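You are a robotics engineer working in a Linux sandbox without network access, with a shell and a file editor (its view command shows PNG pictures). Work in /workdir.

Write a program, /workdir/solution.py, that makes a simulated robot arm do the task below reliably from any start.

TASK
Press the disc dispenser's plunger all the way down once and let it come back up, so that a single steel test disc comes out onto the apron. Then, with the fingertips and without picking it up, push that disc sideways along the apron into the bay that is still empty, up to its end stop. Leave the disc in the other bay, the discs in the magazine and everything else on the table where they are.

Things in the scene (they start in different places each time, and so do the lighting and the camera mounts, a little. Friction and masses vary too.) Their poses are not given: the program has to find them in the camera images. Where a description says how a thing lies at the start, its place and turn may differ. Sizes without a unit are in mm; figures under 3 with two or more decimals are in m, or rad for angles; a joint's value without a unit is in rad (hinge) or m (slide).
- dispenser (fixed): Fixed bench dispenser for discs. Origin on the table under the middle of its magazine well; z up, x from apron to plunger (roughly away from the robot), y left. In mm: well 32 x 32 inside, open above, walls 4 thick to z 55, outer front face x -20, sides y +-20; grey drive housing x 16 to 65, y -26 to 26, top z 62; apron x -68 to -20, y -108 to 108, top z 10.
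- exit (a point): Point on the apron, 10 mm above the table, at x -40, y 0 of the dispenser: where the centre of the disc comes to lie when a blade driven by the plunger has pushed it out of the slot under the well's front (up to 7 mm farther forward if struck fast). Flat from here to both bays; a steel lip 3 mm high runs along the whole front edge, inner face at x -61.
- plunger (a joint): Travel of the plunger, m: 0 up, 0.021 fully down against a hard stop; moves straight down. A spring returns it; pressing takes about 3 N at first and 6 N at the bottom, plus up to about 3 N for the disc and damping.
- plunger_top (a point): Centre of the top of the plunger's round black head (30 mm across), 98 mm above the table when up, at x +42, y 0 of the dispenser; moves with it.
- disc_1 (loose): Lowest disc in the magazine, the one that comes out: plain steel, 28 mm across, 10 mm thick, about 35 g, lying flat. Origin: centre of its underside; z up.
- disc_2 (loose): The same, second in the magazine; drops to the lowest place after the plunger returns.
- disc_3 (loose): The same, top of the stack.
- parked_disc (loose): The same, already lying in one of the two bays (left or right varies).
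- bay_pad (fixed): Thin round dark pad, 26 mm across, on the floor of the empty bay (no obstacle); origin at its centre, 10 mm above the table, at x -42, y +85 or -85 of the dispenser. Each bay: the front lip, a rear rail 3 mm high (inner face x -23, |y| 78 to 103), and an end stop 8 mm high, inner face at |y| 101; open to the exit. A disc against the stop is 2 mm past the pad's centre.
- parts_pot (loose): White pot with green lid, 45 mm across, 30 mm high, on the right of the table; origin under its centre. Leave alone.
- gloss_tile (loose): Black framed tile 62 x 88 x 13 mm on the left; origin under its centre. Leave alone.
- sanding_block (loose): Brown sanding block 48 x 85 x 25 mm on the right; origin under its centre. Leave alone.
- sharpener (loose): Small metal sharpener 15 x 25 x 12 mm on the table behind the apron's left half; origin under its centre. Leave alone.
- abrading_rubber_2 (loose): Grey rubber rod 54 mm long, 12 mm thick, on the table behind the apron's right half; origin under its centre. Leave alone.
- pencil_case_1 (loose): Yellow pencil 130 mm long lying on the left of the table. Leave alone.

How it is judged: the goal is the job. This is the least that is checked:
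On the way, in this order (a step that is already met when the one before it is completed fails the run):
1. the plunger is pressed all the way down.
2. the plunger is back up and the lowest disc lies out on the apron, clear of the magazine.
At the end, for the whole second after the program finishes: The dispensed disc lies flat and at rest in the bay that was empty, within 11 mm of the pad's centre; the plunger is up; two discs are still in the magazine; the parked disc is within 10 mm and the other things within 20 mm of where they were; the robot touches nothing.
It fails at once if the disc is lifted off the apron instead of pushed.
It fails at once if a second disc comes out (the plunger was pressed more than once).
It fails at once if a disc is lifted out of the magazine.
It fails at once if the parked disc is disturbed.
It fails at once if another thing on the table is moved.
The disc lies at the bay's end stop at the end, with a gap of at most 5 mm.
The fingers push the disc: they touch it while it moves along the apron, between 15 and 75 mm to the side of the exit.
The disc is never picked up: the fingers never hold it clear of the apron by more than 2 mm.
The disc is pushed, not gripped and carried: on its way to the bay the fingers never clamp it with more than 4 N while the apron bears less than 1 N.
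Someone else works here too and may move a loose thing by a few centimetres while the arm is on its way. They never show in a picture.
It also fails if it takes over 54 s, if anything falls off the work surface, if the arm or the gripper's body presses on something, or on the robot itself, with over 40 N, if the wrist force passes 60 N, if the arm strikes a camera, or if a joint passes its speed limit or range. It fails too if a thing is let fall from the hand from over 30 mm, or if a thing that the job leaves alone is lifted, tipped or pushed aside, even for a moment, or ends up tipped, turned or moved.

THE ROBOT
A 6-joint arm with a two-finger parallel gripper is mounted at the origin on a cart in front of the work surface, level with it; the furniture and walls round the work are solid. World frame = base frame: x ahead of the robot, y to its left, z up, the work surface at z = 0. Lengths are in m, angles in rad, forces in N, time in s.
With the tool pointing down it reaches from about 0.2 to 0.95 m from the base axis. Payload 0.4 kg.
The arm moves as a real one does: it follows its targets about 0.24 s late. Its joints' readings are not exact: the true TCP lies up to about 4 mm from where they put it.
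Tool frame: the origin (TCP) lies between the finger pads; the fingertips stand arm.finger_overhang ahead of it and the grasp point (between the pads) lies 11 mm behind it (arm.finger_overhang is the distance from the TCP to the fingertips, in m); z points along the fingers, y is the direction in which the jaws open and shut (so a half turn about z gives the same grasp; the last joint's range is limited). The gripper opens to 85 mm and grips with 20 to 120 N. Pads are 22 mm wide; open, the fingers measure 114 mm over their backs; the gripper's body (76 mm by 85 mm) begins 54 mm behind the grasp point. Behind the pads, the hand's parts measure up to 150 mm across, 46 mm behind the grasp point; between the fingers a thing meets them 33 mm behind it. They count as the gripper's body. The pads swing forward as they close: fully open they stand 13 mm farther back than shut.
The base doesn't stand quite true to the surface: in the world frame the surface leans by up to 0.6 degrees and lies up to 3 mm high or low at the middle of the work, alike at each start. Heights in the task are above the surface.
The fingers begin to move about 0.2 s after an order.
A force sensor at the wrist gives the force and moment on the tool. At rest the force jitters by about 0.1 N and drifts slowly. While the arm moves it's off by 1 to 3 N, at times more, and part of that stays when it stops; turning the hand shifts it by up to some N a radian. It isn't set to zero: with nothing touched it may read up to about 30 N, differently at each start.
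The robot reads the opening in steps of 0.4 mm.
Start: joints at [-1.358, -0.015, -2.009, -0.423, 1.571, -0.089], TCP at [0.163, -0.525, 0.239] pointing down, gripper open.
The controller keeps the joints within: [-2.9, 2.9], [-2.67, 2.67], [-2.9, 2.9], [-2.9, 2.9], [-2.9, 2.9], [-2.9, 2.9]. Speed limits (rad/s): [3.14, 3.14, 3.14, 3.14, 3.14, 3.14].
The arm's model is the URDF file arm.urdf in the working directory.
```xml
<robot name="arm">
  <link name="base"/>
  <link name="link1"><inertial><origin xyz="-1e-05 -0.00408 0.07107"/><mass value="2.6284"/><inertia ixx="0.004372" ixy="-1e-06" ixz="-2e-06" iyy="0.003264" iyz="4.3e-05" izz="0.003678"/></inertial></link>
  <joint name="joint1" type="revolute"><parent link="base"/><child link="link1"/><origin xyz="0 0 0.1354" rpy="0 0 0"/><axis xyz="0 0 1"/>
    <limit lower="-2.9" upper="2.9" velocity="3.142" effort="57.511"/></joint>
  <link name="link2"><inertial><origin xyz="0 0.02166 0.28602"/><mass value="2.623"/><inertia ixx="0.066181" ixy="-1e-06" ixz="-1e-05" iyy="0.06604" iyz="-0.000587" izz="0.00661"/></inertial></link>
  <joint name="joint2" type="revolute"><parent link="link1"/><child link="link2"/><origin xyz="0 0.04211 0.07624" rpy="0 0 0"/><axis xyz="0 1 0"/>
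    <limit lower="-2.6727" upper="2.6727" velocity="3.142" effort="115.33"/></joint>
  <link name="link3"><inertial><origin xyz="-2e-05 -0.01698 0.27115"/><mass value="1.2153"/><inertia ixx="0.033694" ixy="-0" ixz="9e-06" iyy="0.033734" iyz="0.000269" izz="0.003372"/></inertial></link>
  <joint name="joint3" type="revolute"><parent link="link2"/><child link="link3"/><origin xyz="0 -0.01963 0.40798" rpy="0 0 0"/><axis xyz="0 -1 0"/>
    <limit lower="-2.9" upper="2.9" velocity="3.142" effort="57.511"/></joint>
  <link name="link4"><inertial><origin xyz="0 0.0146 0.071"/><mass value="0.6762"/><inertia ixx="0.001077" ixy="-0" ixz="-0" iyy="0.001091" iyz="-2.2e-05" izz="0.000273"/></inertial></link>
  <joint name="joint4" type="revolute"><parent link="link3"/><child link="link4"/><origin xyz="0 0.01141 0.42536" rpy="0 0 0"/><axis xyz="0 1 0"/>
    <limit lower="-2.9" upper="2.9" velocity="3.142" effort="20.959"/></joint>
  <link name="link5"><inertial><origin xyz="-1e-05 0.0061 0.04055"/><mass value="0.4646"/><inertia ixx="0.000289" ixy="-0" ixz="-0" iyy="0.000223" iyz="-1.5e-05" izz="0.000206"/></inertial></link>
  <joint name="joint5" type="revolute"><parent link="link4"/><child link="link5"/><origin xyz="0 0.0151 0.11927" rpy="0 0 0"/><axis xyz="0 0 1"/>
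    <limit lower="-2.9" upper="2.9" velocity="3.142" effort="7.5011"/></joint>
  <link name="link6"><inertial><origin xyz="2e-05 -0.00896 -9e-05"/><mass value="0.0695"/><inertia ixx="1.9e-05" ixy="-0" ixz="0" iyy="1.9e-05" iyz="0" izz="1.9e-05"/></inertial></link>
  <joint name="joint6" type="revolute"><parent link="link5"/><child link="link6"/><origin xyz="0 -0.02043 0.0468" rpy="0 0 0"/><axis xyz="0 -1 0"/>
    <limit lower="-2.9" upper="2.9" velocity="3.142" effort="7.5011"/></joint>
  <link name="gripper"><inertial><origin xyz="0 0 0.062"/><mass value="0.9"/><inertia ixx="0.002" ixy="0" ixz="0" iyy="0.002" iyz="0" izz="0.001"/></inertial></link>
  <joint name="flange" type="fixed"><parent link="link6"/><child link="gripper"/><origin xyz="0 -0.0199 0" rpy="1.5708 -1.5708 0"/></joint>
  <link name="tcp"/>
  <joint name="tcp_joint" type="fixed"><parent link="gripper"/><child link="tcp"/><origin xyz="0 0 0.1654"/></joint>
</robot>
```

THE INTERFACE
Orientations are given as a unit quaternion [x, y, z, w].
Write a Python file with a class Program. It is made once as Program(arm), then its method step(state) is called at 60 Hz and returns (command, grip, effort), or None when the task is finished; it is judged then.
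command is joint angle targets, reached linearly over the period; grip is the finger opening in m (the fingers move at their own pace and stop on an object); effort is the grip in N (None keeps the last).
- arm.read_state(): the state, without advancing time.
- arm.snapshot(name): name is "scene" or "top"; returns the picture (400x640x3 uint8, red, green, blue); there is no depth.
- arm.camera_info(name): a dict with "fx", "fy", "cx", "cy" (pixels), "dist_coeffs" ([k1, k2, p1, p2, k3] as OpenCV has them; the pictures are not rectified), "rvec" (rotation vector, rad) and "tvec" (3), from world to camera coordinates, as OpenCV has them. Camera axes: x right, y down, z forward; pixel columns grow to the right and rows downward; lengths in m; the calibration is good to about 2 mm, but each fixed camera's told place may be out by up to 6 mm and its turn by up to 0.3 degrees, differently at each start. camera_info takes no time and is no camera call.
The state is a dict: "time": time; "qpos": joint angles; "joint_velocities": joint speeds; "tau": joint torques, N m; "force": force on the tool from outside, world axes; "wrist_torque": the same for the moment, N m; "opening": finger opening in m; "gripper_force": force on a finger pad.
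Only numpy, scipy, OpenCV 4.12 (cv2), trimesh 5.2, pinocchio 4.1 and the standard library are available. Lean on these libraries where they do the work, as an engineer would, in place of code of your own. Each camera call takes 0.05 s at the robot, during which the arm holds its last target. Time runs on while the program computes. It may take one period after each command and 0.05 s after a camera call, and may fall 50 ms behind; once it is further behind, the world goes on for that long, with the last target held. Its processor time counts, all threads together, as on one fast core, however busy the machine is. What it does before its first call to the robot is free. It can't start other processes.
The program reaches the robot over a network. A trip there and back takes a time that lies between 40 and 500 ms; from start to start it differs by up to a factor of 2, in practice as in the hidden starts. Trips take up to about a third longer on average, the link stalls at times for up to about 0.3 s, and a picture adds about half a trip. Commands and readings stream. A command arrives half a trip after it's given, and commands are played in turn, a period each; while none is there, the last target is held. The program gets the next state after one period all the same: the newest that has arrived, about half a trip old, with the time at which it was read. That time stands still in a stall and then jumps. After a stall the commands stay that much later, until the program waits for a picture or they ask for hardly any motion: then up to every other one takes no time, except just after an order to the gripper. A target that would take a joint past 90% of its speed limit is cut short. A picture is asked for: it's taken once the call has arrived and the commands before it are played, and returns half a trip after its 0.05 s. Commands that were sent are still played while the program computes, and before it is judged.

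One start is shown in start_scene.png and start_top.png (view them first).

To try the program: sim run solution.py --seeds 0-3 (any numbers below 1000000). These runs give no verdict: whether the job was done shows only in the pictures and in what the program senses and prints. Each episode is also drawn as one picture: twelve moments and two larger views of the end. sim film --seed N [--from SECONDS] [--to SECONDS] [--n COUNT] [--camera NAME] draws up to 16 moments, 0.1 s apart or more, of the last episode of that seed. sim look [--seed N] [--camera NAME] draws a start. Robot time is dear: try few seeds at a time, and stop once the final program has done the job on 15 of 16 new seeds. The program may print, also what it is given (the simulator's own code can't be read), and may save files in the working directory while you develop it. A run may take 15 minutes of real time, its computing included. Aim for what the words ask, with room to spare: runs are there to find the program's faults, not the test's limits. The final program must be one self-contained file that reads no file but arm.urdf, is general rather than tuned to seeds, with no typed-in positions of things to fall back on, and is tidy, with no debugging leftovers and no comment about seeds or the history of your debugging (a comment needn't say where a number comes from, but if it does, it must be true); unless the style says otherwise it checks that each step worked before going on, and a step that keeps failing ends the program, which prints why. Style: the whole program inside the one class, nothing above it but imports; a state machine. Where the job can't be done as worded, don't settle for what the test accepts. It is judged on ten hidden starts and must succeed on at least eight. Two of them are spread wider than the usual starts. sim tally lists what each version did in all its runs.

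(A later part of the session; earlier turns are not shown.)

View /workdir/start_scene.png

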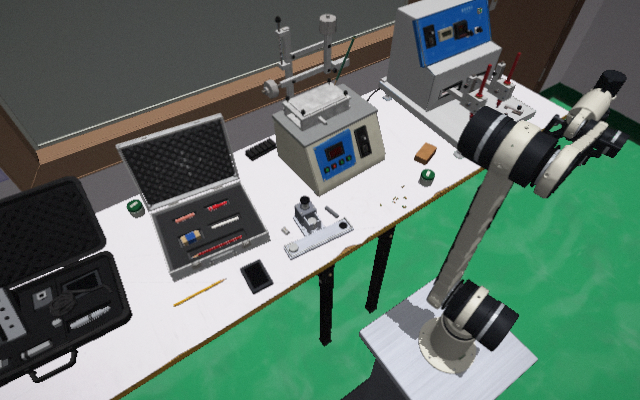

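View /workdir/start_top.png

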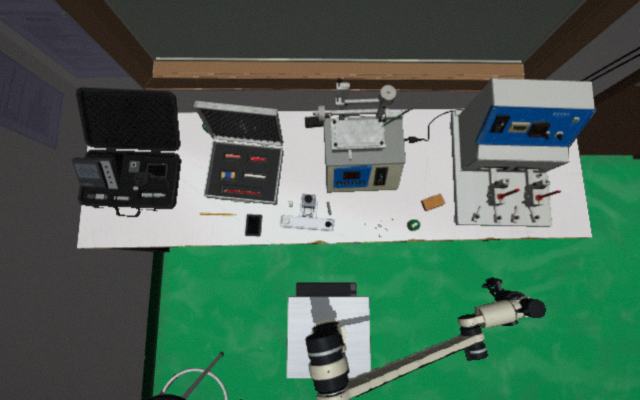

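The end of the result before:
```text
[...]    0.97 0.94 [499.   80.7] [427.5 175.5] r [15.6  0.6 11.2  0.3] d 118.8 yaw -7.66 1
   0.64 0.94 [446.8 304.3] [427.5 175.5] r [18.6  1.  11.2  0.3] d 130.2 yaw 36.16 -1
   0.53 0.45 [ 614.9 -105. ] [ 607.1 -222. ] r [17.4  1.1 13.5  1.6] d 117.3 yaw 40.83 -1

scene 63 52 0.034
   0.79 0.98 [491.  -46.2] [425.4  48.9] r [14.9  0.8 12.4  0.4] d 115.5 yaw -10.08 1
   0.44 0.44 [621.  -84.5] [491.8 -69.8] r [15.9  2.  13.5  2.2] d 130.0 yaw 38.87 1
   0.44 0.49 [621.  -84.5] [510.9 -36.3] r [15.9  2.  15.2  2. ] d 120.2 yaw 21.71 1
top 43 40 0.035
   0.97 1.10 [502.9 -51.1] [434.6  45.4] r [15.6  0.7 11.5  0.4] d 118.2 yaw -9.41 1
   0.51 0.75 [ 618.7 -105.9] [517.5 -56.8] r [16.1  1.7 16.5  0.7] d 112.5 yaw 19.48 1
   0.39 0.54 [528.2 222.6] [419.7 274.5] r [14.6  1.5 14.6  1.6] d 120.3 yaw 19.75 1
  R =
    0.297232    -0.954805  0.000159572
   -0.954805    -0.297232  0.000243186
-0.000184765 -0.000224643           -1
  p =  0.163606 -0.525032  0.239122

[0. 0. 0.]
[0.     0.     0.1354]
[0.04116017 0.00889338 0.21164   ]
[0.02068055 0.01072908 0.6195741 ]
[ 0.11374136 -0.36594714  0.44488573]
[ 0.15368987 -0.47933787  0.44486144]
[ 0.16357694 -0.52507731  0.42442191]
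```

```bash
cd /workdir; cat > exp1.py <<'E'
import numpy as np, pickle, time, cv2, pinocchio as pin
from scipy import ndimage, optimize
from scipy.spatial.transform import Rotation as Rot
E
sed -n '/^def project/,/^if __name__/p' /tmp/loc.py | head -n -1 >> exp1.py
cat >> exp1.py <<'E'
class Program:
    def __init__(s, arm):
        s.arm=arm; s.m=pin.buildModelFromUrdf('arm.urdf'); s.d=s.m.createData(); s.f=s.m.getFrameId('tcp')
        s.g=s.run(); s.log=[]; s.grip=0.0; s.tag='start'; s.pics={}
    def fk(s,q):
        pin.framesForwardKinematics(s.m,s.d,q); M=s.d.oMf[s.f]; return M.translation+M.rotation[:,2]*.008, M.rotation.copy()
    def ik(s,p,R):
        q=s.q.copy(); t=p-R[:,2]*.008
        for _ in range(8):
            J=pin.computeFrameJacobian(s.m,s.d,q,s.f,pin.LOCAL_WORLD_ALIGNED); pin.framesForwardKinematics(s.m,s.d,q); M=s.d.oMf[s.f]
            e=np.r_[t-M.translation,pin.log3(R@M.rotation.T)]
            if abs(e).max()<1e-6:break
            q=q+np.linalg.solve(J,e)
        return q
    def step(s,st):
        s.st=st
        try: next(s.g)
        except StopIteration:
            pickle.dump((s.log,s.pics,s.O,s.B,s.side),open(f'data/exp_{time.time_ns()}.pkl','wb')); return None
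        s.log.append((s.tag,st['time'],s.fk(s.q)[0],s.fk(st['qpos'])[0],st['force'],st['wrist_torque'],st['opening']))
        return s.q,s.grip,40
    def wait(s,T):
        for _ in range(int(T*60)): yield
    def put(s,p): s.p=np.array(p,float); s.q=s.ik(s.O+s.B@s.p,s.R)
    def move(s,p,v=.12):
        p0=s.p; p=np.array(p,float); n=int(60*max(.4,1.9*np.linalg.norm(p-p0)/v))
        for i in range(1,n+1):
            u=i/n; s.put(p0+(p-p0)*u**3*(10-15*u+6*u*u)); yield
    def here(s): return s.B.T@(s.fk(s.st['qpos'])[0]-s.O)
    def touch(s,tag,d,dist,v,thr):
        s.tag='w'; yield from s.wait(.6); s.tag=tag
        d=np.array(d,float); f0=s.st['force'].copy(); p0=s.p; x=0
        while x<dist:
            x+=v/60; s.put(p0+d*x); yield
            if -(s.B@d)@(s.st['force']-f0)>thr: break
        h=s.here(); print(tag,s.st['time'],np.round(h*1e3,1),np.round(s.p*1e3,1),x<dist)
        yield from s.wait(.6 if tag=='press' else .3)
        s.tag=tag+'_back'
        yield from s.move(s.p-d*.008,.05); s.tag='m'
        return h
    def run(s):
        s.q=s.st['qpos'].copy(); res=[]
        for n in ('scene','top'):
            im,c=s.arm.snapshot(n),s.arm.camera_info(n); s.pics[n]=(im,c); g=im.max(2).astype(np.float32)
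            H=spots(g,c,.095,.015); P=spots(g,c,.010,.013)
            _,h,p=max([(a+b,h,p) for h,a in H for p,b in P if abs(np.linalg.norm(h-p)-.1195)<.008 and h[0]>p[0] and min(a,b)>.6],key=lambda x:x[0])
            res.append((circle(g,c,h,.095,.015)[0],circle(g,c,p,.01,.013)[0]))
        h,p=np.mean(res,0); v=h-p; s.side=side=1 if v[1]<0 else -1
        yaw=np.arctan2(v[1],v[0])-np.arctan2(-side*85,84)
        s.B=Rot.from_euler('z',yaw).as_matrix(); s.O=np.r_[(h+p)/2,0]-s.B@[0,side*.0425,0]
        print(s.O,np.degrees(yaw),side)
        s.R=s.B@np.diag([1.,-1,-1]); q0=s.q.copy()
        s.q=np.array([0,0,-2,-.42,1.571,0.]); s.put([-.05,0,.14]); q1=s.q.copy(); print(q1)
        for i in range(1,151):
            u=i/150; s.q=q0+(q1-q0)*u**3*(10-15*u+6*u*u); yield
        s.tag='m'
        yield from s.move([-.047,.012,.046])
        h=yield from s.touch('x',[1,0,0],.03,.008,5); dx=h[0]+.031
        yield from s.move([s.p[0]-.004,.042,.046]); yield from s.move([dx-.005,.042,.046])
        a=yield from s.touch('y+',[0,-1,0],.03,.008,5)
        yield from s.move([dx-.005,.042,.075]); yield from s.move([dx-.005,-.042,.075]); yield from s.move([dx-.005,-.042,.046])
        b=yield from s.touch('y-',[0,1,0],.03,.008,5); dy=(a[1]+b[1])/2; print('half',(a[1]-b[1])/2-.02,dx,dy)
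        yield from s.move([dx-.042,dy-side*.04,.046]); yield from s.move([dx-.042,dy-side*.04,.02])
        h=yield from s.touch('z',[0,0,-1],.02,.006,5); dz=h[2]-.01
        o=np.array([dx,dy,dz])
        yield from s.move(o+[-.042,-side*.04,.115],.25); yield from s.move(o+[.042,0,.115],.25); yield from s.wait(.5)
        s.pics['before']=s.arm.snapshot('scene')
        yield from s.move(o+[.042,0,.102])
        yield from s.touch('press',[0,0,-1],.028,.008,14)
        yield from s.move(o+[.042,0,.115],.05); yield from s.wait(.5)
        s.pics['after']=s.arm.snapshot('scene')
        yield from s.move(o+[-.042,-side*.034,.115],.25);yield from s.move(o+[-.042,-side*.034,.014],.2)
        s.pics['low']=s.arm.snapshot('scene')
        yield from s.move(o+[-.042,side*.055,.014],.07)
        yield from s.touch('push',[0,side,0],.014,.006,4)
        yield from s.move(s.p+[0,0,.1],.25); yield from s.move(o+[.042,0,.115],.25); yield from s.wait(.5)
        s.pics['end']=s.arm.snapshot('scene')
E
sim run exp1.py --seeds 2-2; ls pics
```

```text
seed 2: ran (43.9 s, 0.14 s of it while the program computed)
  peaks (forces smoothed over 0.04 s; joint_speed as a share of its limit): {'wrist_N': 39.61, 'joint_speed': 0.28}
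  printed:
    [ 0.46225022 -0.05251009  0.        ] -14.749802656992529 1
    [-0.21391029 -0.23149991 -2.44518164 -0.64288525  1.57079266  0.04351866]
    x 8.0417 [-27.1  12.   45.8] [-23.7  12.   46. ] True
    y+ 12.7167 [-1.2 27.6 46. ] [-1.1 23.2 46. ] True
    y- 17.6167 [ -1.5 -36.4  45.7] [ -1.1 -31.2  46. ] True
    half 0.012026956357103418 0.0038921521467616058 -0.004417365625343625
    z 22.0833 [-38.1 -44.4   9. ] [-38.1 -44.4   6.8] True
    press 29.45 [45.9 -4.4 76.8] [45.9 -4.4 72.9] False
    push 39.6333 [-38.1  61.6  13. ] [-38.1  64.7  13. ] False
seed 2 drawn, picture: /workdir/pics/film_9_2.png
1 run
film_9_2.png
```

```bash
cd /workdir; cat > /tmp/pl.py <<'E'
import pickle,glob,numpy as np,cv2
log,pics,O,B,side=pickle.load(open(sorted(glob.glob('data/exp*'))[-1],'rb'))
np.set_printoptions(precision=1,suppress=True,linewidth=200)
last=None
for i,(tag,t,pc,pm,f,tq,op) in enumerate(log):
    if tag!=last and not tag.endswith('back'): f0=f if tag!='m' and tag!='w' else f0 if last else f
    last=tag
    if tag in('x','x_back','y-','y-_back','z','z_back','press','press_back','push','push_back') and i%6==0 or i%40==0:
        print(tag,'%.2f'%t,B.T@(pc-O)*1e3,B.T@(pm-O)*1e3,B.T@(f-f0),round(op*1e3,1))
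c=pics['scene'][1];K=np.array([[c['fx'],0,c['cx']],[0,c['fy'],c['cy']],[0,0,1]])
u=cv2.projectPoints(O[None],c['rvec'],c['tvec'],K,c['dist_coeffs'])[0].ravel().astype(int)
r=[cv2.resize(pics[k][u[1]-70:u[1]+40,u[0]-60:u[0]+60,::-1],None,fx=6,fy=6,interpolation=cv2.INTER_CUBIC) for k in('before','after','low','end')]
cv2.imwrite('/tmp/a.png',np.vstack([np.hstack(r[:2]),np.hstack(r[2:])]))
E
python3 /tmp/pl.py
```

View /workdir/pics/film_9_2.png

View /tmp/a.png

```text
start 0.00 [-170.8 -531.9  228.7] [-170.8 -531.9  228.7] [0. 0. 0.] 85.4
start 1.22 [-114.6 -470.6  217.7] [-158.7 -520.1  226.6] [-0.8 -1.2  0.2] 30.7
start 1.86 [ -14.  -225.2  178.8] [ -58.7 -380.7  203.2] [ 0.5 -0.8 -0.6] 0.0
start 2.53 [-39.3 -25.2 144.9] [ -15.2 -114.2  161.5] [0.2 0.3 0.5] 0.0
m 3.22 [-50.    0.2 138.6] [-48.   -3.6 141. ] [ 0.  -0.3 -0.1] 0.0
m 3.87 [-48.1   7.5  81.4] [-49.    2.4 120.6] [-0.1  0.   0.9] 0.0
w 4.55 [-47.  12.  46.] [-47.3  10.7  55.6] [-0.1  0.4 -0.1] 0.0
x 5.14 [-46.9  12.   46. ] [-46.9  12.   46.2] [0. 0. 0.] 0.0
x 5.22 [-46.3  12.   46. ] [-46.9  12.   46.1] [-0.2 -0.  -0.2] 0.0
x 5.25 [-46.1  12.   46. ] [-46.9  12.   46.1] [-0.   0.1 -0.1] 0.0
x 5.35 [-45.3  12.   46. ] [-47.  12.  46.] [-0.1  0.1 -0. ] 0.0
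x 5.45 [-44.5  12.   46. ] [-47.1  12.   45.8] [-0.  -0.  -0.1] 0.0
x 5.55 [-43.7  12.   46. ] [-47.3  12.   45.3] [-0.3 -0.1 -0.1] 0.0
x 5.65 [-42.9  12.   46. ] [-47.4  12.   44.7] [-0.3  0.2 -0.4] 0.0
x 5.74 [-42.1  12.   46. ] [-46.4  12.   45. ] [ 0.1 -0.1  0. ] 0.0
x 5.85 [-41.3  12.   46. ] [-44.9  12.1  45.5] [-0.2 -0.3 -0.1] 0.0
x 5.88 [-41.  12.  46.] [-44.5  12.2  45.6] [ 0.1 -0.3 -0.1] 0.0
x 5.95 [-40.5  12.   46. ] [-43.7  12.2  45.8] [-0.4  0.1 -0.4] 0.0
x 6.03 [-39.7  12.   46. ] [-42.9  12.3  45.9] [-0.2  0.2 -0.1] 0.0
x 6.14 [-38.9  12.   46. ] [-41.8  12.4  46.1] [-0.3  0.1 -0.3] 0.0
x 6.25 [-38.1  12.   46. ] [-40.8  12.4  46.1] [ 0.  -0.2 -0.3] 0.0
x 6.33 [-37.3  12.   46. ] [-40.2  12.3  46.1] [ 0.1 -0.  -0.5] 0.0
x 6.42 [-36.5  12.   46. ] [-39.5  12.2  46.1] [-0.1 -0.1 -0.4] 0.0
x 6.55 [-35.7  12.   46. ] [-38.5  12.1  46. ] [-0.1 -0.  -0.4] 0.0
x 6.65 [-34.9  12.   46. ] [-37.7  12.   46. ] [-0.4 -0.1 -0.6] 0.0
x 6.75 [-34.1  12.   46. ] [-36.9  12.   46. ] [ 0.1  0.3 -0.4] 0.0
x 6.84 [-33.3  12.   46. ] [-36.2  12.   46. ] [ 0.   0.2 -0.2] 0.0
x 6.93 [-32.5  12.   46. ] [-35.5  12.   46. ] [-0.1  0.1 -0. ] 0.0
x 7.05 [-31.7  12.   46. ] [-34.6  12.   46. ] [-0.3  0.  -0.2] 0.0
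x 7.15 [-30.9  12.   46. ] [-33.8  12.   46. ] [-0.1  0.2  0. ] 0.0
x 7.21 [-30.3  12.   46. ] [-33.3  12.   46. ] [-0.4  0.1 -0. ] 0.0
x 7.24 [-30.1  12.   46. ] [-33.1  12.   46. ] [-0.4 -0.1 -0. ] 0.0
x 7.35 [-29.3  12.   46. ] [-32.2  12.   46. ] [-0.7  0.2 -0.3] 0.0
x 7.45 [-28.5  12.   46. ] [-31.4  12.   46. ] [-0.3  0.1 -0.3] 0.0
x 7.54 [-27.7  12.   46. ] [-30.7  12.   46. ] [-0.4  0.  -0.4] 0.0
x 7.63 [-26.9  12.   46. ] [-29.9  12.   46. ] [-0.3 -0.1 -0.4] 0.0
x 7.74 [-26.1  12.   46. ] [-29.1  12.   46. ] [-0.3 -0.  -0.5] 0.0
x 7.85 [-25.3  12.   46. ] [-28.2  12.   46. ] [-0.5 -0.1 -0.4] 0.0
x 7.88 [-25.  12.  46.] [-28.  12.  46.] [-0.4 -0.2 -0.3] 0.0
x 7.94 [-24.5  12.   46. ] [-27.5  12.   46. ] [-0.2 -0.1 -0.3] 0.0
x 8.03 [-23.7  12.   46. ] [-27.1  12.   45.8] [-4.4 -0.3  4. ] -0.0
x 8.15 [-23.7  12.   46. ] [-27.1  12.   45.5] [-10.8  -0.6  10.1] -0.0
x 8.24 [-23.7  12.   46. ] [-27.   12.   45.2] [-15.9  -0.8  14.6] -0.0
x 8.33 [-23.7  12.   46. ] [-27.  12.  45.] [-19.2  -1.1  17.8] -0.0
x_back 8.45 [-24.5  12.   46. ] [-27.   12.1  44.9] [-21.   -1.2  19.9] -0.0
x_back 8.54 [-27.7  12.   46. ] [-27.   12.1  44.9] [-21.9  -1.2  20.8] -0.0
x_back 8.65 [-30.8  12.   46. ] [-27.   12.1  44.9] [-21.9  -1.2  20.8] -0.0
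x_back 8.75 [-31.7  12.   46. ] [-27.   12.1  45. ] [-19.7  -1.1  16.5] -0.0
m 9.22 [-35.7  42.   46. ] [-31.3  16.5  45.9] [ 0.3  0.  -1.2] 0.0
w 9.88 [-1.1 42.  46. ] [-15.9  42.8  46.4] [-0.2  0.1 -0.7] 0.0
y+ 10.55 [-1.1 40.4 46. ] [-1.2 41.5 46. ] [-0.3  0.2 -0.1] 0.0
y+ 11.22 [-1.1 35.1 46. ] [-0.4 38.2 46. ] [-0.3  0.4  0.3] 0.0
y+ 11.88 [-1.1 29.7 46. ] [-1.2 32.6 45.9] [0.1 0.1 0.2] 0.0
y+ 12.55 [-1.1 24.4 46. ] [-1.2 27.8 46. ] [ 0.2  1.7 -0.5] -0.0
y+_back 13.20 [-1.1 27.8 46. ] [-1.3 27.4 46.1] [ 2.7  9.8 -3.4] -0.0
m 13.87 [-1.1 42.  75. ] [-2.  30.4 51.9] [-0.1 -0.3 -1. ] 0.0
m 14.55 [-1.1 -1.  75. ] [ 0.6 32.7 76.3] [-0.5  0.5 -0.2] 0.0
m 15.21 [ -1.1 -42.   75. ] [ -1.1 -32.5  74.8] [ 0.1  1.1 -0.3] 0.0
w 15.88 [ -1.1 -42.   46. ] [ -1.3 -41.9  52.4] [-0.1  0.5  0.2] 0.0
y- 16.35 [ -1.1 -41.2  46. ] [ -1.  -42.   46.3] [0.  0.1 0.2] 0.0
y- 16.45 [ -1.1 -40.4  46. ] [ -1.  -42.   46.1] [-0.1  0.1 -0. ] 0.0
y- 16.55 [ -1.1 -39.6  46. ] [ -1.1 -42.   46.1] [0.1 0.1 0.1] 0.0
y- 16.63 [ -1.1 -38.8  46. ] [ -1.1 -42.   46. ] [-0.3  0.1  0.2] 0.0
y- 16.75 [ -1.1 -38.   46. ] [ -1.1 -41.4  46. ] [-0.3 -0.2  0.1] 0.0
y- 16.79 [ -1.1 -37.2  46. ] [ -1.1 -41.   46. ] [-0.2 -0.3 -0.1] 0.0
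y- 16.95 [ -1.1 -36.4  46. ] [ -1.3 -39.5  45.9] [-0.1 -0.2  0.1] 0.0
y- 17.05 [ -1.1 -35.6  46. ] [ -1.3 -38.7  45.8] [-0.2 -0.  -0.2] 0.0
y- 17.15 [ -1.1 -34.8  46. ] [ -1.4 -38.2  45.8] [-0.5  0.  -0.2] 0.0
y- 17.19 [ -1.1 -34.3  46. ] [ -1.4 -37.9  45.8] [-0.4 -0.2 -0.1] 0.0
y- 17.19 [ -1.1 -34.   46. ] [ -1.4 -37.9  45.8] [-0.4 -0.2 -0.1] 0.0
y- 17.35 [ -1.1 -33.2  46. ] [ -1.5 -36.8  45.7] [-0.4  0.3 -0.1] 0.0
y- 17.45 [ -1.1 -32.4  46. ] [ -1.5 -36.6  45.7] [ 0.1 -1.8 -0.4] -0.0
y- 17.52 [ -1.1 -31.6  46. ] [ -1.5 -36.5  45.7] [ 0.3 -3.3 -0.3] -0.0
y- 17.65 [ -1.1 -31.2  46. ] [ -1.5 -36.4  45.7] [ 0.7 -6.1  0.2] -0.0
y- 17.75 [ -1.1 -31.2  46. ] [ -1.6 -36.3  45.7] [ 0.4 -7.4  0.2] -0.0
y- 17.85 [ -1.1 -31.2  46. ] [ -1.5 -36.3  45.7] [ 0.4 -8.8  0.8] -0.0
y- 17.88 [ -1.1 -31.2  46. ] [ -1.6 -36.3  45.7] [ 0.4 -9.2  0.7] -0.0
y-_back 17.93 [ -1.1 -31.3  46. ] [ -1.6 -36.3  45.7] [ 0.3 -9.9  1. ] -0.0
y-_back 18.05 [ -1.1 -33.4  46. ] [ -1.6 -36.2  45.8] [  0.4 -10.6   1.2] -0.0
y-_back 18.15 [ -1.1 -37.   46. ] [ -1.6 -36.2  45.7] [  0.3 -10.8   1.2] -0.0
y-_back 18.25 [ -1.1 -39.1  46. ] [ -1.6 -36.2  45.7] [  0.3 -10.8   1.4] -0.0
m 18.54 [-14.7 -41.1  46. ] [ -1.4 -36.6  45.6] [-1.  -1.5  0.9] -0.0
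m 19.21 [-38.1 -44.4  20.9] [-35.2 -43.9  46. ] [-0.4  0.2  0.1] 0.0
w 19.87 [-38.1 -44.4  20. ] [-38.  -44.1  21.6] [-0.5  0.3 -0.2] 0.0
z 19.94 [-38.1 -44.4  19.6] [-38.  -44.4  21. ] [0.4 0.3 0. ] 0.0
z 20.05 [-38.1 -44.4  19. ] [-38.  -44.5  20.5] [ 0.4 -0.   0.2] 0.0
z 20.15 [-38.1 -44.4  18.4] [-38.  -44.5  20.2] [ 0.4  0.  -0. ] 0.0
z 20.25 [-38.1 -44.4  17.8] [-38.  -44.5  19.8] [0.4 0.1 0.2] 0.0
z 20.33 [-38.1 -44.4  17.2] [-38.  -44.5  19.4] [ 0.5 -0.1  0.2] 0.0
z 20.45 [-38.1 -44.4  16.6] [-38.1 -44.6  18.7] [ 0.4 -0.1  0.3] 0.0
z 20.54 [-38.1 -44.4  16. ] [-38.1 -44.6  18.2] [ 0.5 -0.  -0.1] 0.0
z 20.65 [-38.1 -44.4  15.4] [-38.1 -44.6  17.5] [0.3 0.1 0.2] 0.0
z 20.75 [-38.1 -44.4  14.8] [-38.1 -44.6  17. ] [0.3 0.1 0.3] 0.0
z 20.84 [-38.1 -44.4  14.2] [-38.1 -44.6  16.4] [ 0.3 -0.2  0.2] 0.0
z 20.95 [-38.1 -44.4  13.6] [-38.1 -44.6  15.7] [ 0.5 -0.1  0.3] 0.0
z 21.05 [-38.1 -44.4  13. ] [-38.1 -44.6  15.2] [0.3 0.4 0.5] 0.0
z 21.15 [-38.1 -44.4  12.4] [-38.1 -44.6  14.5] [ 0.2 -0.1  0.2] 0.0
z 21.20 [-38.1 -44.4  12. ] [-38.1 -44.6  14.3] [ 0.  -0.   0.3] 0.0
z 21.25 [-38.1 -44.4  11.8] [-38.1 -44.6  14. ] [0.1 0.1 0.2] 0.0
z 21.35 [-38.1 -44.4  11.2] [-38.1 -44.6  13.4] [0.3 0.1 0.3] 0.0
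z 21.44 [-38.1 -44.4  10.6] [-38.1 -44.6  12.8] [ 0.4 -0.1  0.1] 0.0
z 21.54 [-38.1 -44.4  10. ] [-38.1 -44.6  12.2] [0.4 0.1 0.3] 0.0
z 21.65 [-38.1 -44.4   9.4] [-38.1 -44.5  11.6] [ 0.2 -0.2  0.5] 0.0
z 21.75 [-38.1 -44.4   8.8] [-38.1 -44.5  10.9] [ 0.2 -0.2  0.5] 0.0
z 21.83 [-38.1 -44.4   8.2] [-38.1 -44.5  10.5] [ 0.8 -0.3  0.2] 0.0
z 21.87 [-38.1 -44.4   8. ] [-38.1 -44.4  10.2] [ 0.7 -0.4  0.4] 0.0
z 21.94 [-38.1 -44.4   7.6] [-38.1 -44.4   9.8] [ 0.6 -0.5  0.5] 0.0
z 22.05 [-38.1 -44.4   7. ] [-38.1 -44.4   9.1] [ 0.8 -0.4  0.4] 0.0
z 22.14 [-38.1 -44.4   6.8] [-38.1 -44.4   9. ] [-6.6  0.6 11.5] 0.0
z 22.24 [-38.1 -44.4   6.8] [-38.  -44.4   8.9] [-13.    0.8  21.3] 0.0
z 22.34 [-38.1 -44.4   6.8] [-38.  -44.4   8.9] [-17.6   1.1  28.6] 0.0
z_back 22.45 [-38.1 -44.4   7.1] [-38.  -44.4   8.8] [-20.1   1.3  32. ] 0.0
z_back 22.53 [-38.1 -44.4   9.6] [-38.  -44.4   8.8] [-20.8   1.1  33. ] 0.0
z_back 22.65 [-38.1 -44.4  13.1] [-38.  -44.4   8.8] [-20.8   1.1  33. ] 0.0
z_back 22.73 [-38.1 -44.4  14.8] [-38.  -44.4   8.9] [-16.3   0.9  25.7] 0.0
m 23.21 [-38.1 -44.4  78.6] [-39.6 -44.4  17.3] [ 0.8  0.3 -0.5] 0.0
m 23.87 [  3.9 -24.4 114. ] [-37.1 -44.  108.1] [ 0.5 -0.1  0.4] 0.0
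m 24.55 [ 45.9  -4.4 114. ] [ 40.6  -6.2 114.8] [ 0.9 -0.3  0.6] 0.0
w 25.41 [ 45.9  -4.4 101. ] [ 46.2  -4.4 112.6] [-0.1  0.1  0.3] 0.0
press 25.93 [ 45.9  -4.4 100.9] [ 46.2  -4.4 101.7] [0. 0. 0.] 0.0
press 26.03 [ 45.9  -4.4 100.1] [ 46.1  -4.4 101.4] [-0.   0.2  0.1] 0.0
press 26.07 [45.9 -4.4 99.8] [ 46.   -4.4 101.3] [-0.1 -0.1  0.1] 0.0
press 26.13 [45.9 -4.4 99.3] [ 46.   -4.4 101.2] [-0.1  0.2  0.1] 0.0
press 26.24 [45.9 -4.4 98.5] [ 46.   -4.4 100.8] [-0.1 -0.   0. ] 0.0
press 26.32 [45.9 -4.4 97.7] [ 46.   -4.4 100.4] [-0.3 -0.1 -0.2] 0.0
press 26.37 [45.9 -4.4 96.9] [ 45.9  -4.4 100.1] [-0.3 -0.1 -0.3] 0.0
press 26.53 [45.9 -4.4 96.1] [45.9 -4.4 98.9] [-0.3 -0.2 -0.1] 0.0
press 26.63 [45.9 -4.4 95.3] [45.9 -4.4 98.3] [-0.3 -0.3 -0. ] 0.0
press 26.73 [45.9 -4.4 94.5] [45.9 -4.4 97.9] [-0.3 -0.4 -0. ] 0.0
press 26.84 [45.9 -4.4 93.7] [45.9 -4.4 97.4] [-0.3 -0.4  0.1] 0.0
press 26.94 [45.9 -4.4 92.9] [45.9 -4.4 96.8] [-3.1 -0.3  2.8] 0.0
press 27.03 [45.9 -4.4 92.1] [45.9 -4.4 96.2] [-2.9 -0.2  2.8] 0.0
press 27.14 [45.9 -4.4 91.3] [45.9 -4.4 95.4] [-3.2 -0.1  3.3] 0.0
press 27.24 [45.9 -4.4 90.5] [45.9 -4.4 94.6] [-3.1 -0.1  3. ] 0.0
press 27.33 [45.9 -4.4 89.7] [45.9 -4.4 93.8] [-3.4 -0.2  3.5] 0.0
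press 27.40 [45.9 -4.4 89.1] [45.9 -4.4 93.3] [-3.7 -0.1  3.9] 0.0
press 27.43 [45.9 -4.4 88.9] [45.9 -4.4 93. ] [-3.8 -0.4  4. ] 0.0
press 27.54 [45.9 -4.4 88.1] [45.9 -4.4 92.1] [-3.5 -0.2  4. ] 0.0
press 27.64 [45.9 -4.4 87.3] [45.9 -4.4 91.3] [-3.4 -0.1  4.1] 0.0
press 27.73 [45.9 -4.4 86.5] [45.9 -4.4 90.6] [-3.6  0.4  4.2] 0.0
press 27.83 [45.9 -4.4 85.7] [45.9 -4.4 89.7] [-3.8 -0.3  4.3] 0.0
press 27.93 [45.9 -4.4 84.9] [45.9 -4.4 88.9] [-3.9 -0.   4.2] 0.0
press 28.03 [45.9 -4.4 84.1] [45.9 -4.4 88.1] [-3.4 -0.   4.3] 0.0
press 28.07 [45.9 -4.4 83.8] [45.9 -4.4 87.8] [-3.6  0.1  4.5] 0.0
press 28.14 [45.9 -4.4 83.3] [45.9 -4.4 87.3] [-3.6 -0.   4.6] 0.0
press 28.23 [45.9 -4.4 82.5] [45.9 -4.4 86.5] [-3.4 -0.   4.6] 0.0
press 28.34 [45.9 -4.4 81.7] [45.9 -4.4 85.7] [-3.5 -0.2  4.7] 0.0
press 28.44 [45.9 -4.4 80.9] [45.9 -4.4 84.8] [-3.5  0.1  4.5] 0.0
press 28.53 [45.9 -4.4 80.1] [45.9 -4.4 84.1] [-3.5  0.   4.7] 0.0
press 28.62 [45.9 -4.4 79.3] [45.9 -4.4 83.4] [-3.5 -0.   4.6] 0.0
press 28.73 [45.9 -4.4 78.5] [45.9 -4.4 82.5] [-3.2 -0.1  5. ] 0.0
press 28.83 [45.9 -4.4 77.7] [45.9 -4.4 81.7] [-3.5  0.1  5.3] 0.0
press 28.94 [45.9 -4.4 76.9] [46.  -4.4 80.9] [-4.   0.1  5.1] 0.0
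press 29.04 [45.9 -4.4 76.1] [45.9 -4.4 80.1] [-3.9 -0.2  5.3] 0.0
press 29.13 [45.9 -4.4 75.3] [45.9 -4.4 79.3] [-3.8 -0.2  5.3] 0.0
press 29.24 [45.9 -4.4 74.5] [45.9 -4.4 78.5] [-4.2 -0.5  5.8] 0.0
press 29.34 [45.9 -4.4 73.7] [45.9 -4.4 77.7] [-4.1 -0.   5.4] 0.0
press 29.41 [45.9 -4.4 73.1] [45.9 -4.4 77.1] [-4.3 -0.2  5.5] 0.0
press 29.43 [45.9 -4.4 72.9] [45.9 -4.4 77. ] [-4.3 -0.   5.6] 0.0
press 29.52 [45.9 -4.4 72.9] [45.9 -4.4 76.3] [-4.4 -0.1  5.7] 0.0
press 29.63 [45.9 -4.4 72.9] [46.  -4.4 75.8] [-11.2  -0.3  13.9] 0.0
press 29.74 [45.9 -4.4 72.9] [46.1 -4.4 75.7] [-17.7  -0.4  21.6] 0.0
press 29.83 [45.9 -4.4 72.9] [46.2 -4.4 75.6] [-21.8  -0.6  26.4] 0.0
press 29.93 [45.9 -4.4 72.9] [46.2 -4.4 75.6] [-24.1  -0.7  28.7] 0.0
press 30.04 [45.9 -4.4 72.9] [46.2 -4.4 75.6] [-25.1  -0.7  30. ] 0.0
press_back 30.07 [45.9 -4.4 72.9] [46.2 -4.4 75.6] [-25.1  -0.8  30.2] 0.0
press_back 30.14 [45.9 -4.4 73.7] [46.2 -4.4 75.5] [-25.5  -0.6  30.5] 0.0
press_back 30.24 [45.9 -4.4 76.9] [46.2 -4.4 75.5] [-25.4  -0.7  30.7] 0.0
press_back 30.34 [45.9 -4.4 80. ] [46.2 -4.4 75.5] [-25.6  -0.7  30.8] 0.0
press_back 30.44 [45.9 -4.4 80.9] [46.1 -4.4 75.6] [-19.9  -0.6  23.9] 0.0
m 30.63 [45.9 -4.4 84. ] [45.9 -4.4 76.9] [ 0.4 -0.1  4.6] 0.0
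m 31.41 [ 45.9  -4.4 111.3] [45.8 -4.4 87.7] [2.4 0.2 2.9] 0.0
m 32.07 [ 45.9  -4.4 114. ] [ 45.5  -4.5 111.4] [-0.3  0.1 -0.4] 0.0
m 32.92 [-33.6 -36.6 114. ] [ 37.1  -7.5 115.7] [-0.5 -0.4 -0.4] 0.0
m 33.58 [-38.1 -38.4  52. ] [-35.6 -38.2 109.9] [-0.5  0.   0.7] 0.0
m 34.47 [-38.1 -37.6  13. ] [-37.8 -39.3  15.2] [-0.1  0.  -0.3] 0.0
m 35.18 [-38.1 -12.9  13. ] [-38.6 -32.7  12.7] [-0.3  0.1 -0.6] 0.0
m 35.85 [-38.1  31.   13. ] [-38.1   2.3  12.9] [ 0.1 -0.2  0.1] 0.0
m 36.52 [-38.1  50.4  13. ] [-38.3  41.8  13. ] [-0.3 -0.1 -0.5] 0.0
w 37.16 [-38.1  50.6  13. ] [-38.1  50.2  13. ] [-0.2 -0.1 -0.2] 0.0
push 37.27 [-38.1  50.7  13. ] [-38.1  50.3  13. ] [0. 0. 0.] 0.0
push 37.38 [-38.1  51.3  13. ] [-38.   50.4  13. ] [-0.4  0.2  0.1] 0.0
push 37.48 [-38.1  51.9  13. ] [-38.1  50.5  13. ] [-0.1  0.1  0.1] 0.0
push 37.58 [-38.1  52.5  13. ] [-38.1  50.7  13. ] [-0.1 -0.   0.2] 0.0
push 37.59 [-38.1  53.1  13. ] [-38.1  50.7  13. ] [-0.1 -0.2  0.3] 0.0
push 37.59 [-38.1  53.7  13. ] [-38.1  50.7  13. ] [-0.1 -0.2  0.3] 0.0
push 37.84 [-38.1  54.1  13. ] [-38.1  51.8  13. ] [ 0.1 -0.2  0.3] 0.0
push 37.88 [-38.1  54.3  13. ] [-38.1  51.9  13. ] [ 0.  -0.2  0.3] 0.0
push 37.98 [-38.1  54.9  13. ] [-38.1  52.2  13. ] [-0.2 -0.1  0.4] 0.0
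push 38.08 [-38.1  55.5  13. ] [-38.1  52.6  13. ] [-0.1 -0.3  0.3] 0.0
push 38.18 [-38.1  56.1  13. ] [-38.1  53.   13. ] [-0.1 -0.2 -0.1] 0.0
push 38.28 [-38.1  56.7  13. ] [-38.1  53.6  13. ] [-0.4 -0.6 -0. ] 0.0
push 38.38 [-38.1  57.3  13. ] [-38.1  54.2  13. ] [-0.3 -0.2  0.3] 0.0
push 38.48 [-38.1  57.9  13. ] [-38.1  54.7  13. ] [-0.3 -0.2 -0.1] 0.0
push 38.52 [-38.1  58.1  13. ] [-38.1  55.   13. ] [-0.3 -0.2 -0.1] 0.0
push 38.57 [-38.1  58.5  13. ] [-38.1  55.2  13. ] [-0.2 -0.2 -0. ] 0.0
push 38.68 [-38.1  59.1  13. ] [-38.1  55.9  13. ] [-0.4 -0.  -0. ] 0.0
push 38.78 [-38.1  59.7  13. ] [-38.1  56.5  13. ] [-0.2  0.1  0. ] 0.0
push 38.88 [-38.1  60.3  13. ] [-38.1  57.1  13. ] [-0.4 -0.1  0.2] 0.0
push 38.98 [-38.1  60.9  13. ] [-38.1  57.7  13. ] [-0.1 -0.   0.1] 0.0
push 39.08 [-38.1  61.5  13. ] [-38.1  58.3  13. ] [-0.3  0.  -0.1] 0.0
push 39.18 [-38.1  62.1  13. ] [-38.1  58.9  13. ] [-0.4  0.1  0.1] 0.0
push 39.28 [-38.1  62.7  13. ] [-38.1  59.5  13. ] [-0.4 -0.3 -0.3] 0.0
push 39.38 [-38.1  63.3  13. ] [-38.1  60.1  13. ] [-0.1 -0.4  0.3] 0.0
push 39.48 [-38.1  63.9  13. ] [-38.1  60.7  13. ] [-0.2 -0.4  0. ] 0.0
push 39.58 [-38.1  64.5  13. ] [-38.1  61.3  13. ] [-0.3 -0.5 -0.1] 0.0
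push 39.68 [-38.1  64.7  13. ] [-38.1  61.9  13. ] [-0.2 -0.4 -0.1] 0.0
push 39.76 [-38.1  64.7  13. ] [-38.1  62.4  13. ] [-0.4 -0.2 -0. ] 0.0
push 39.84 [-38.1  64.7  13. ] [-38.   62.5  13. ] [-0.6 -0.4  0. ] -0.0
push 39.88 [-38.1  64.7  13. ] [-37.9  62.4  13. ] [-0.2 -0.  -0.1] -0.0
push_back 39.98 [-38.1  64.4  13. ] [-37.7  62.4  13. ] [-0.2 -0.5 -0.2] 0.0
push_back 40.08 [-38.1  61.9  13. ] [-37.8  62.7  12.9] [-0.5 -2.7  0.4] -0.0
push_back 40.18 [-38.1  58.4  13. ] [-37.8  62.8  12.9] [-0.2 -4.3  0.5] -0.0
push_back 40.26 [-38.1  56.7  13. ] [-37.8  62.8  13. ] [-0.1 -4.2  0.7] -0.0
m 40.52 [-38.1  56.7  25.2] [-37.4  61.4  12.9] [-0.2  0.1 -0.1] 0.0
m 41.18 [-35.9  55.1 113. ] [-38.7  57.   82.2] [-0.6  0.3  0.5] 0.0
m 41.85 [ 45.9  -4.4 114. ] [  8.7  23.7 114.2] [-0.9  0.3 -0.9] 0.0
```

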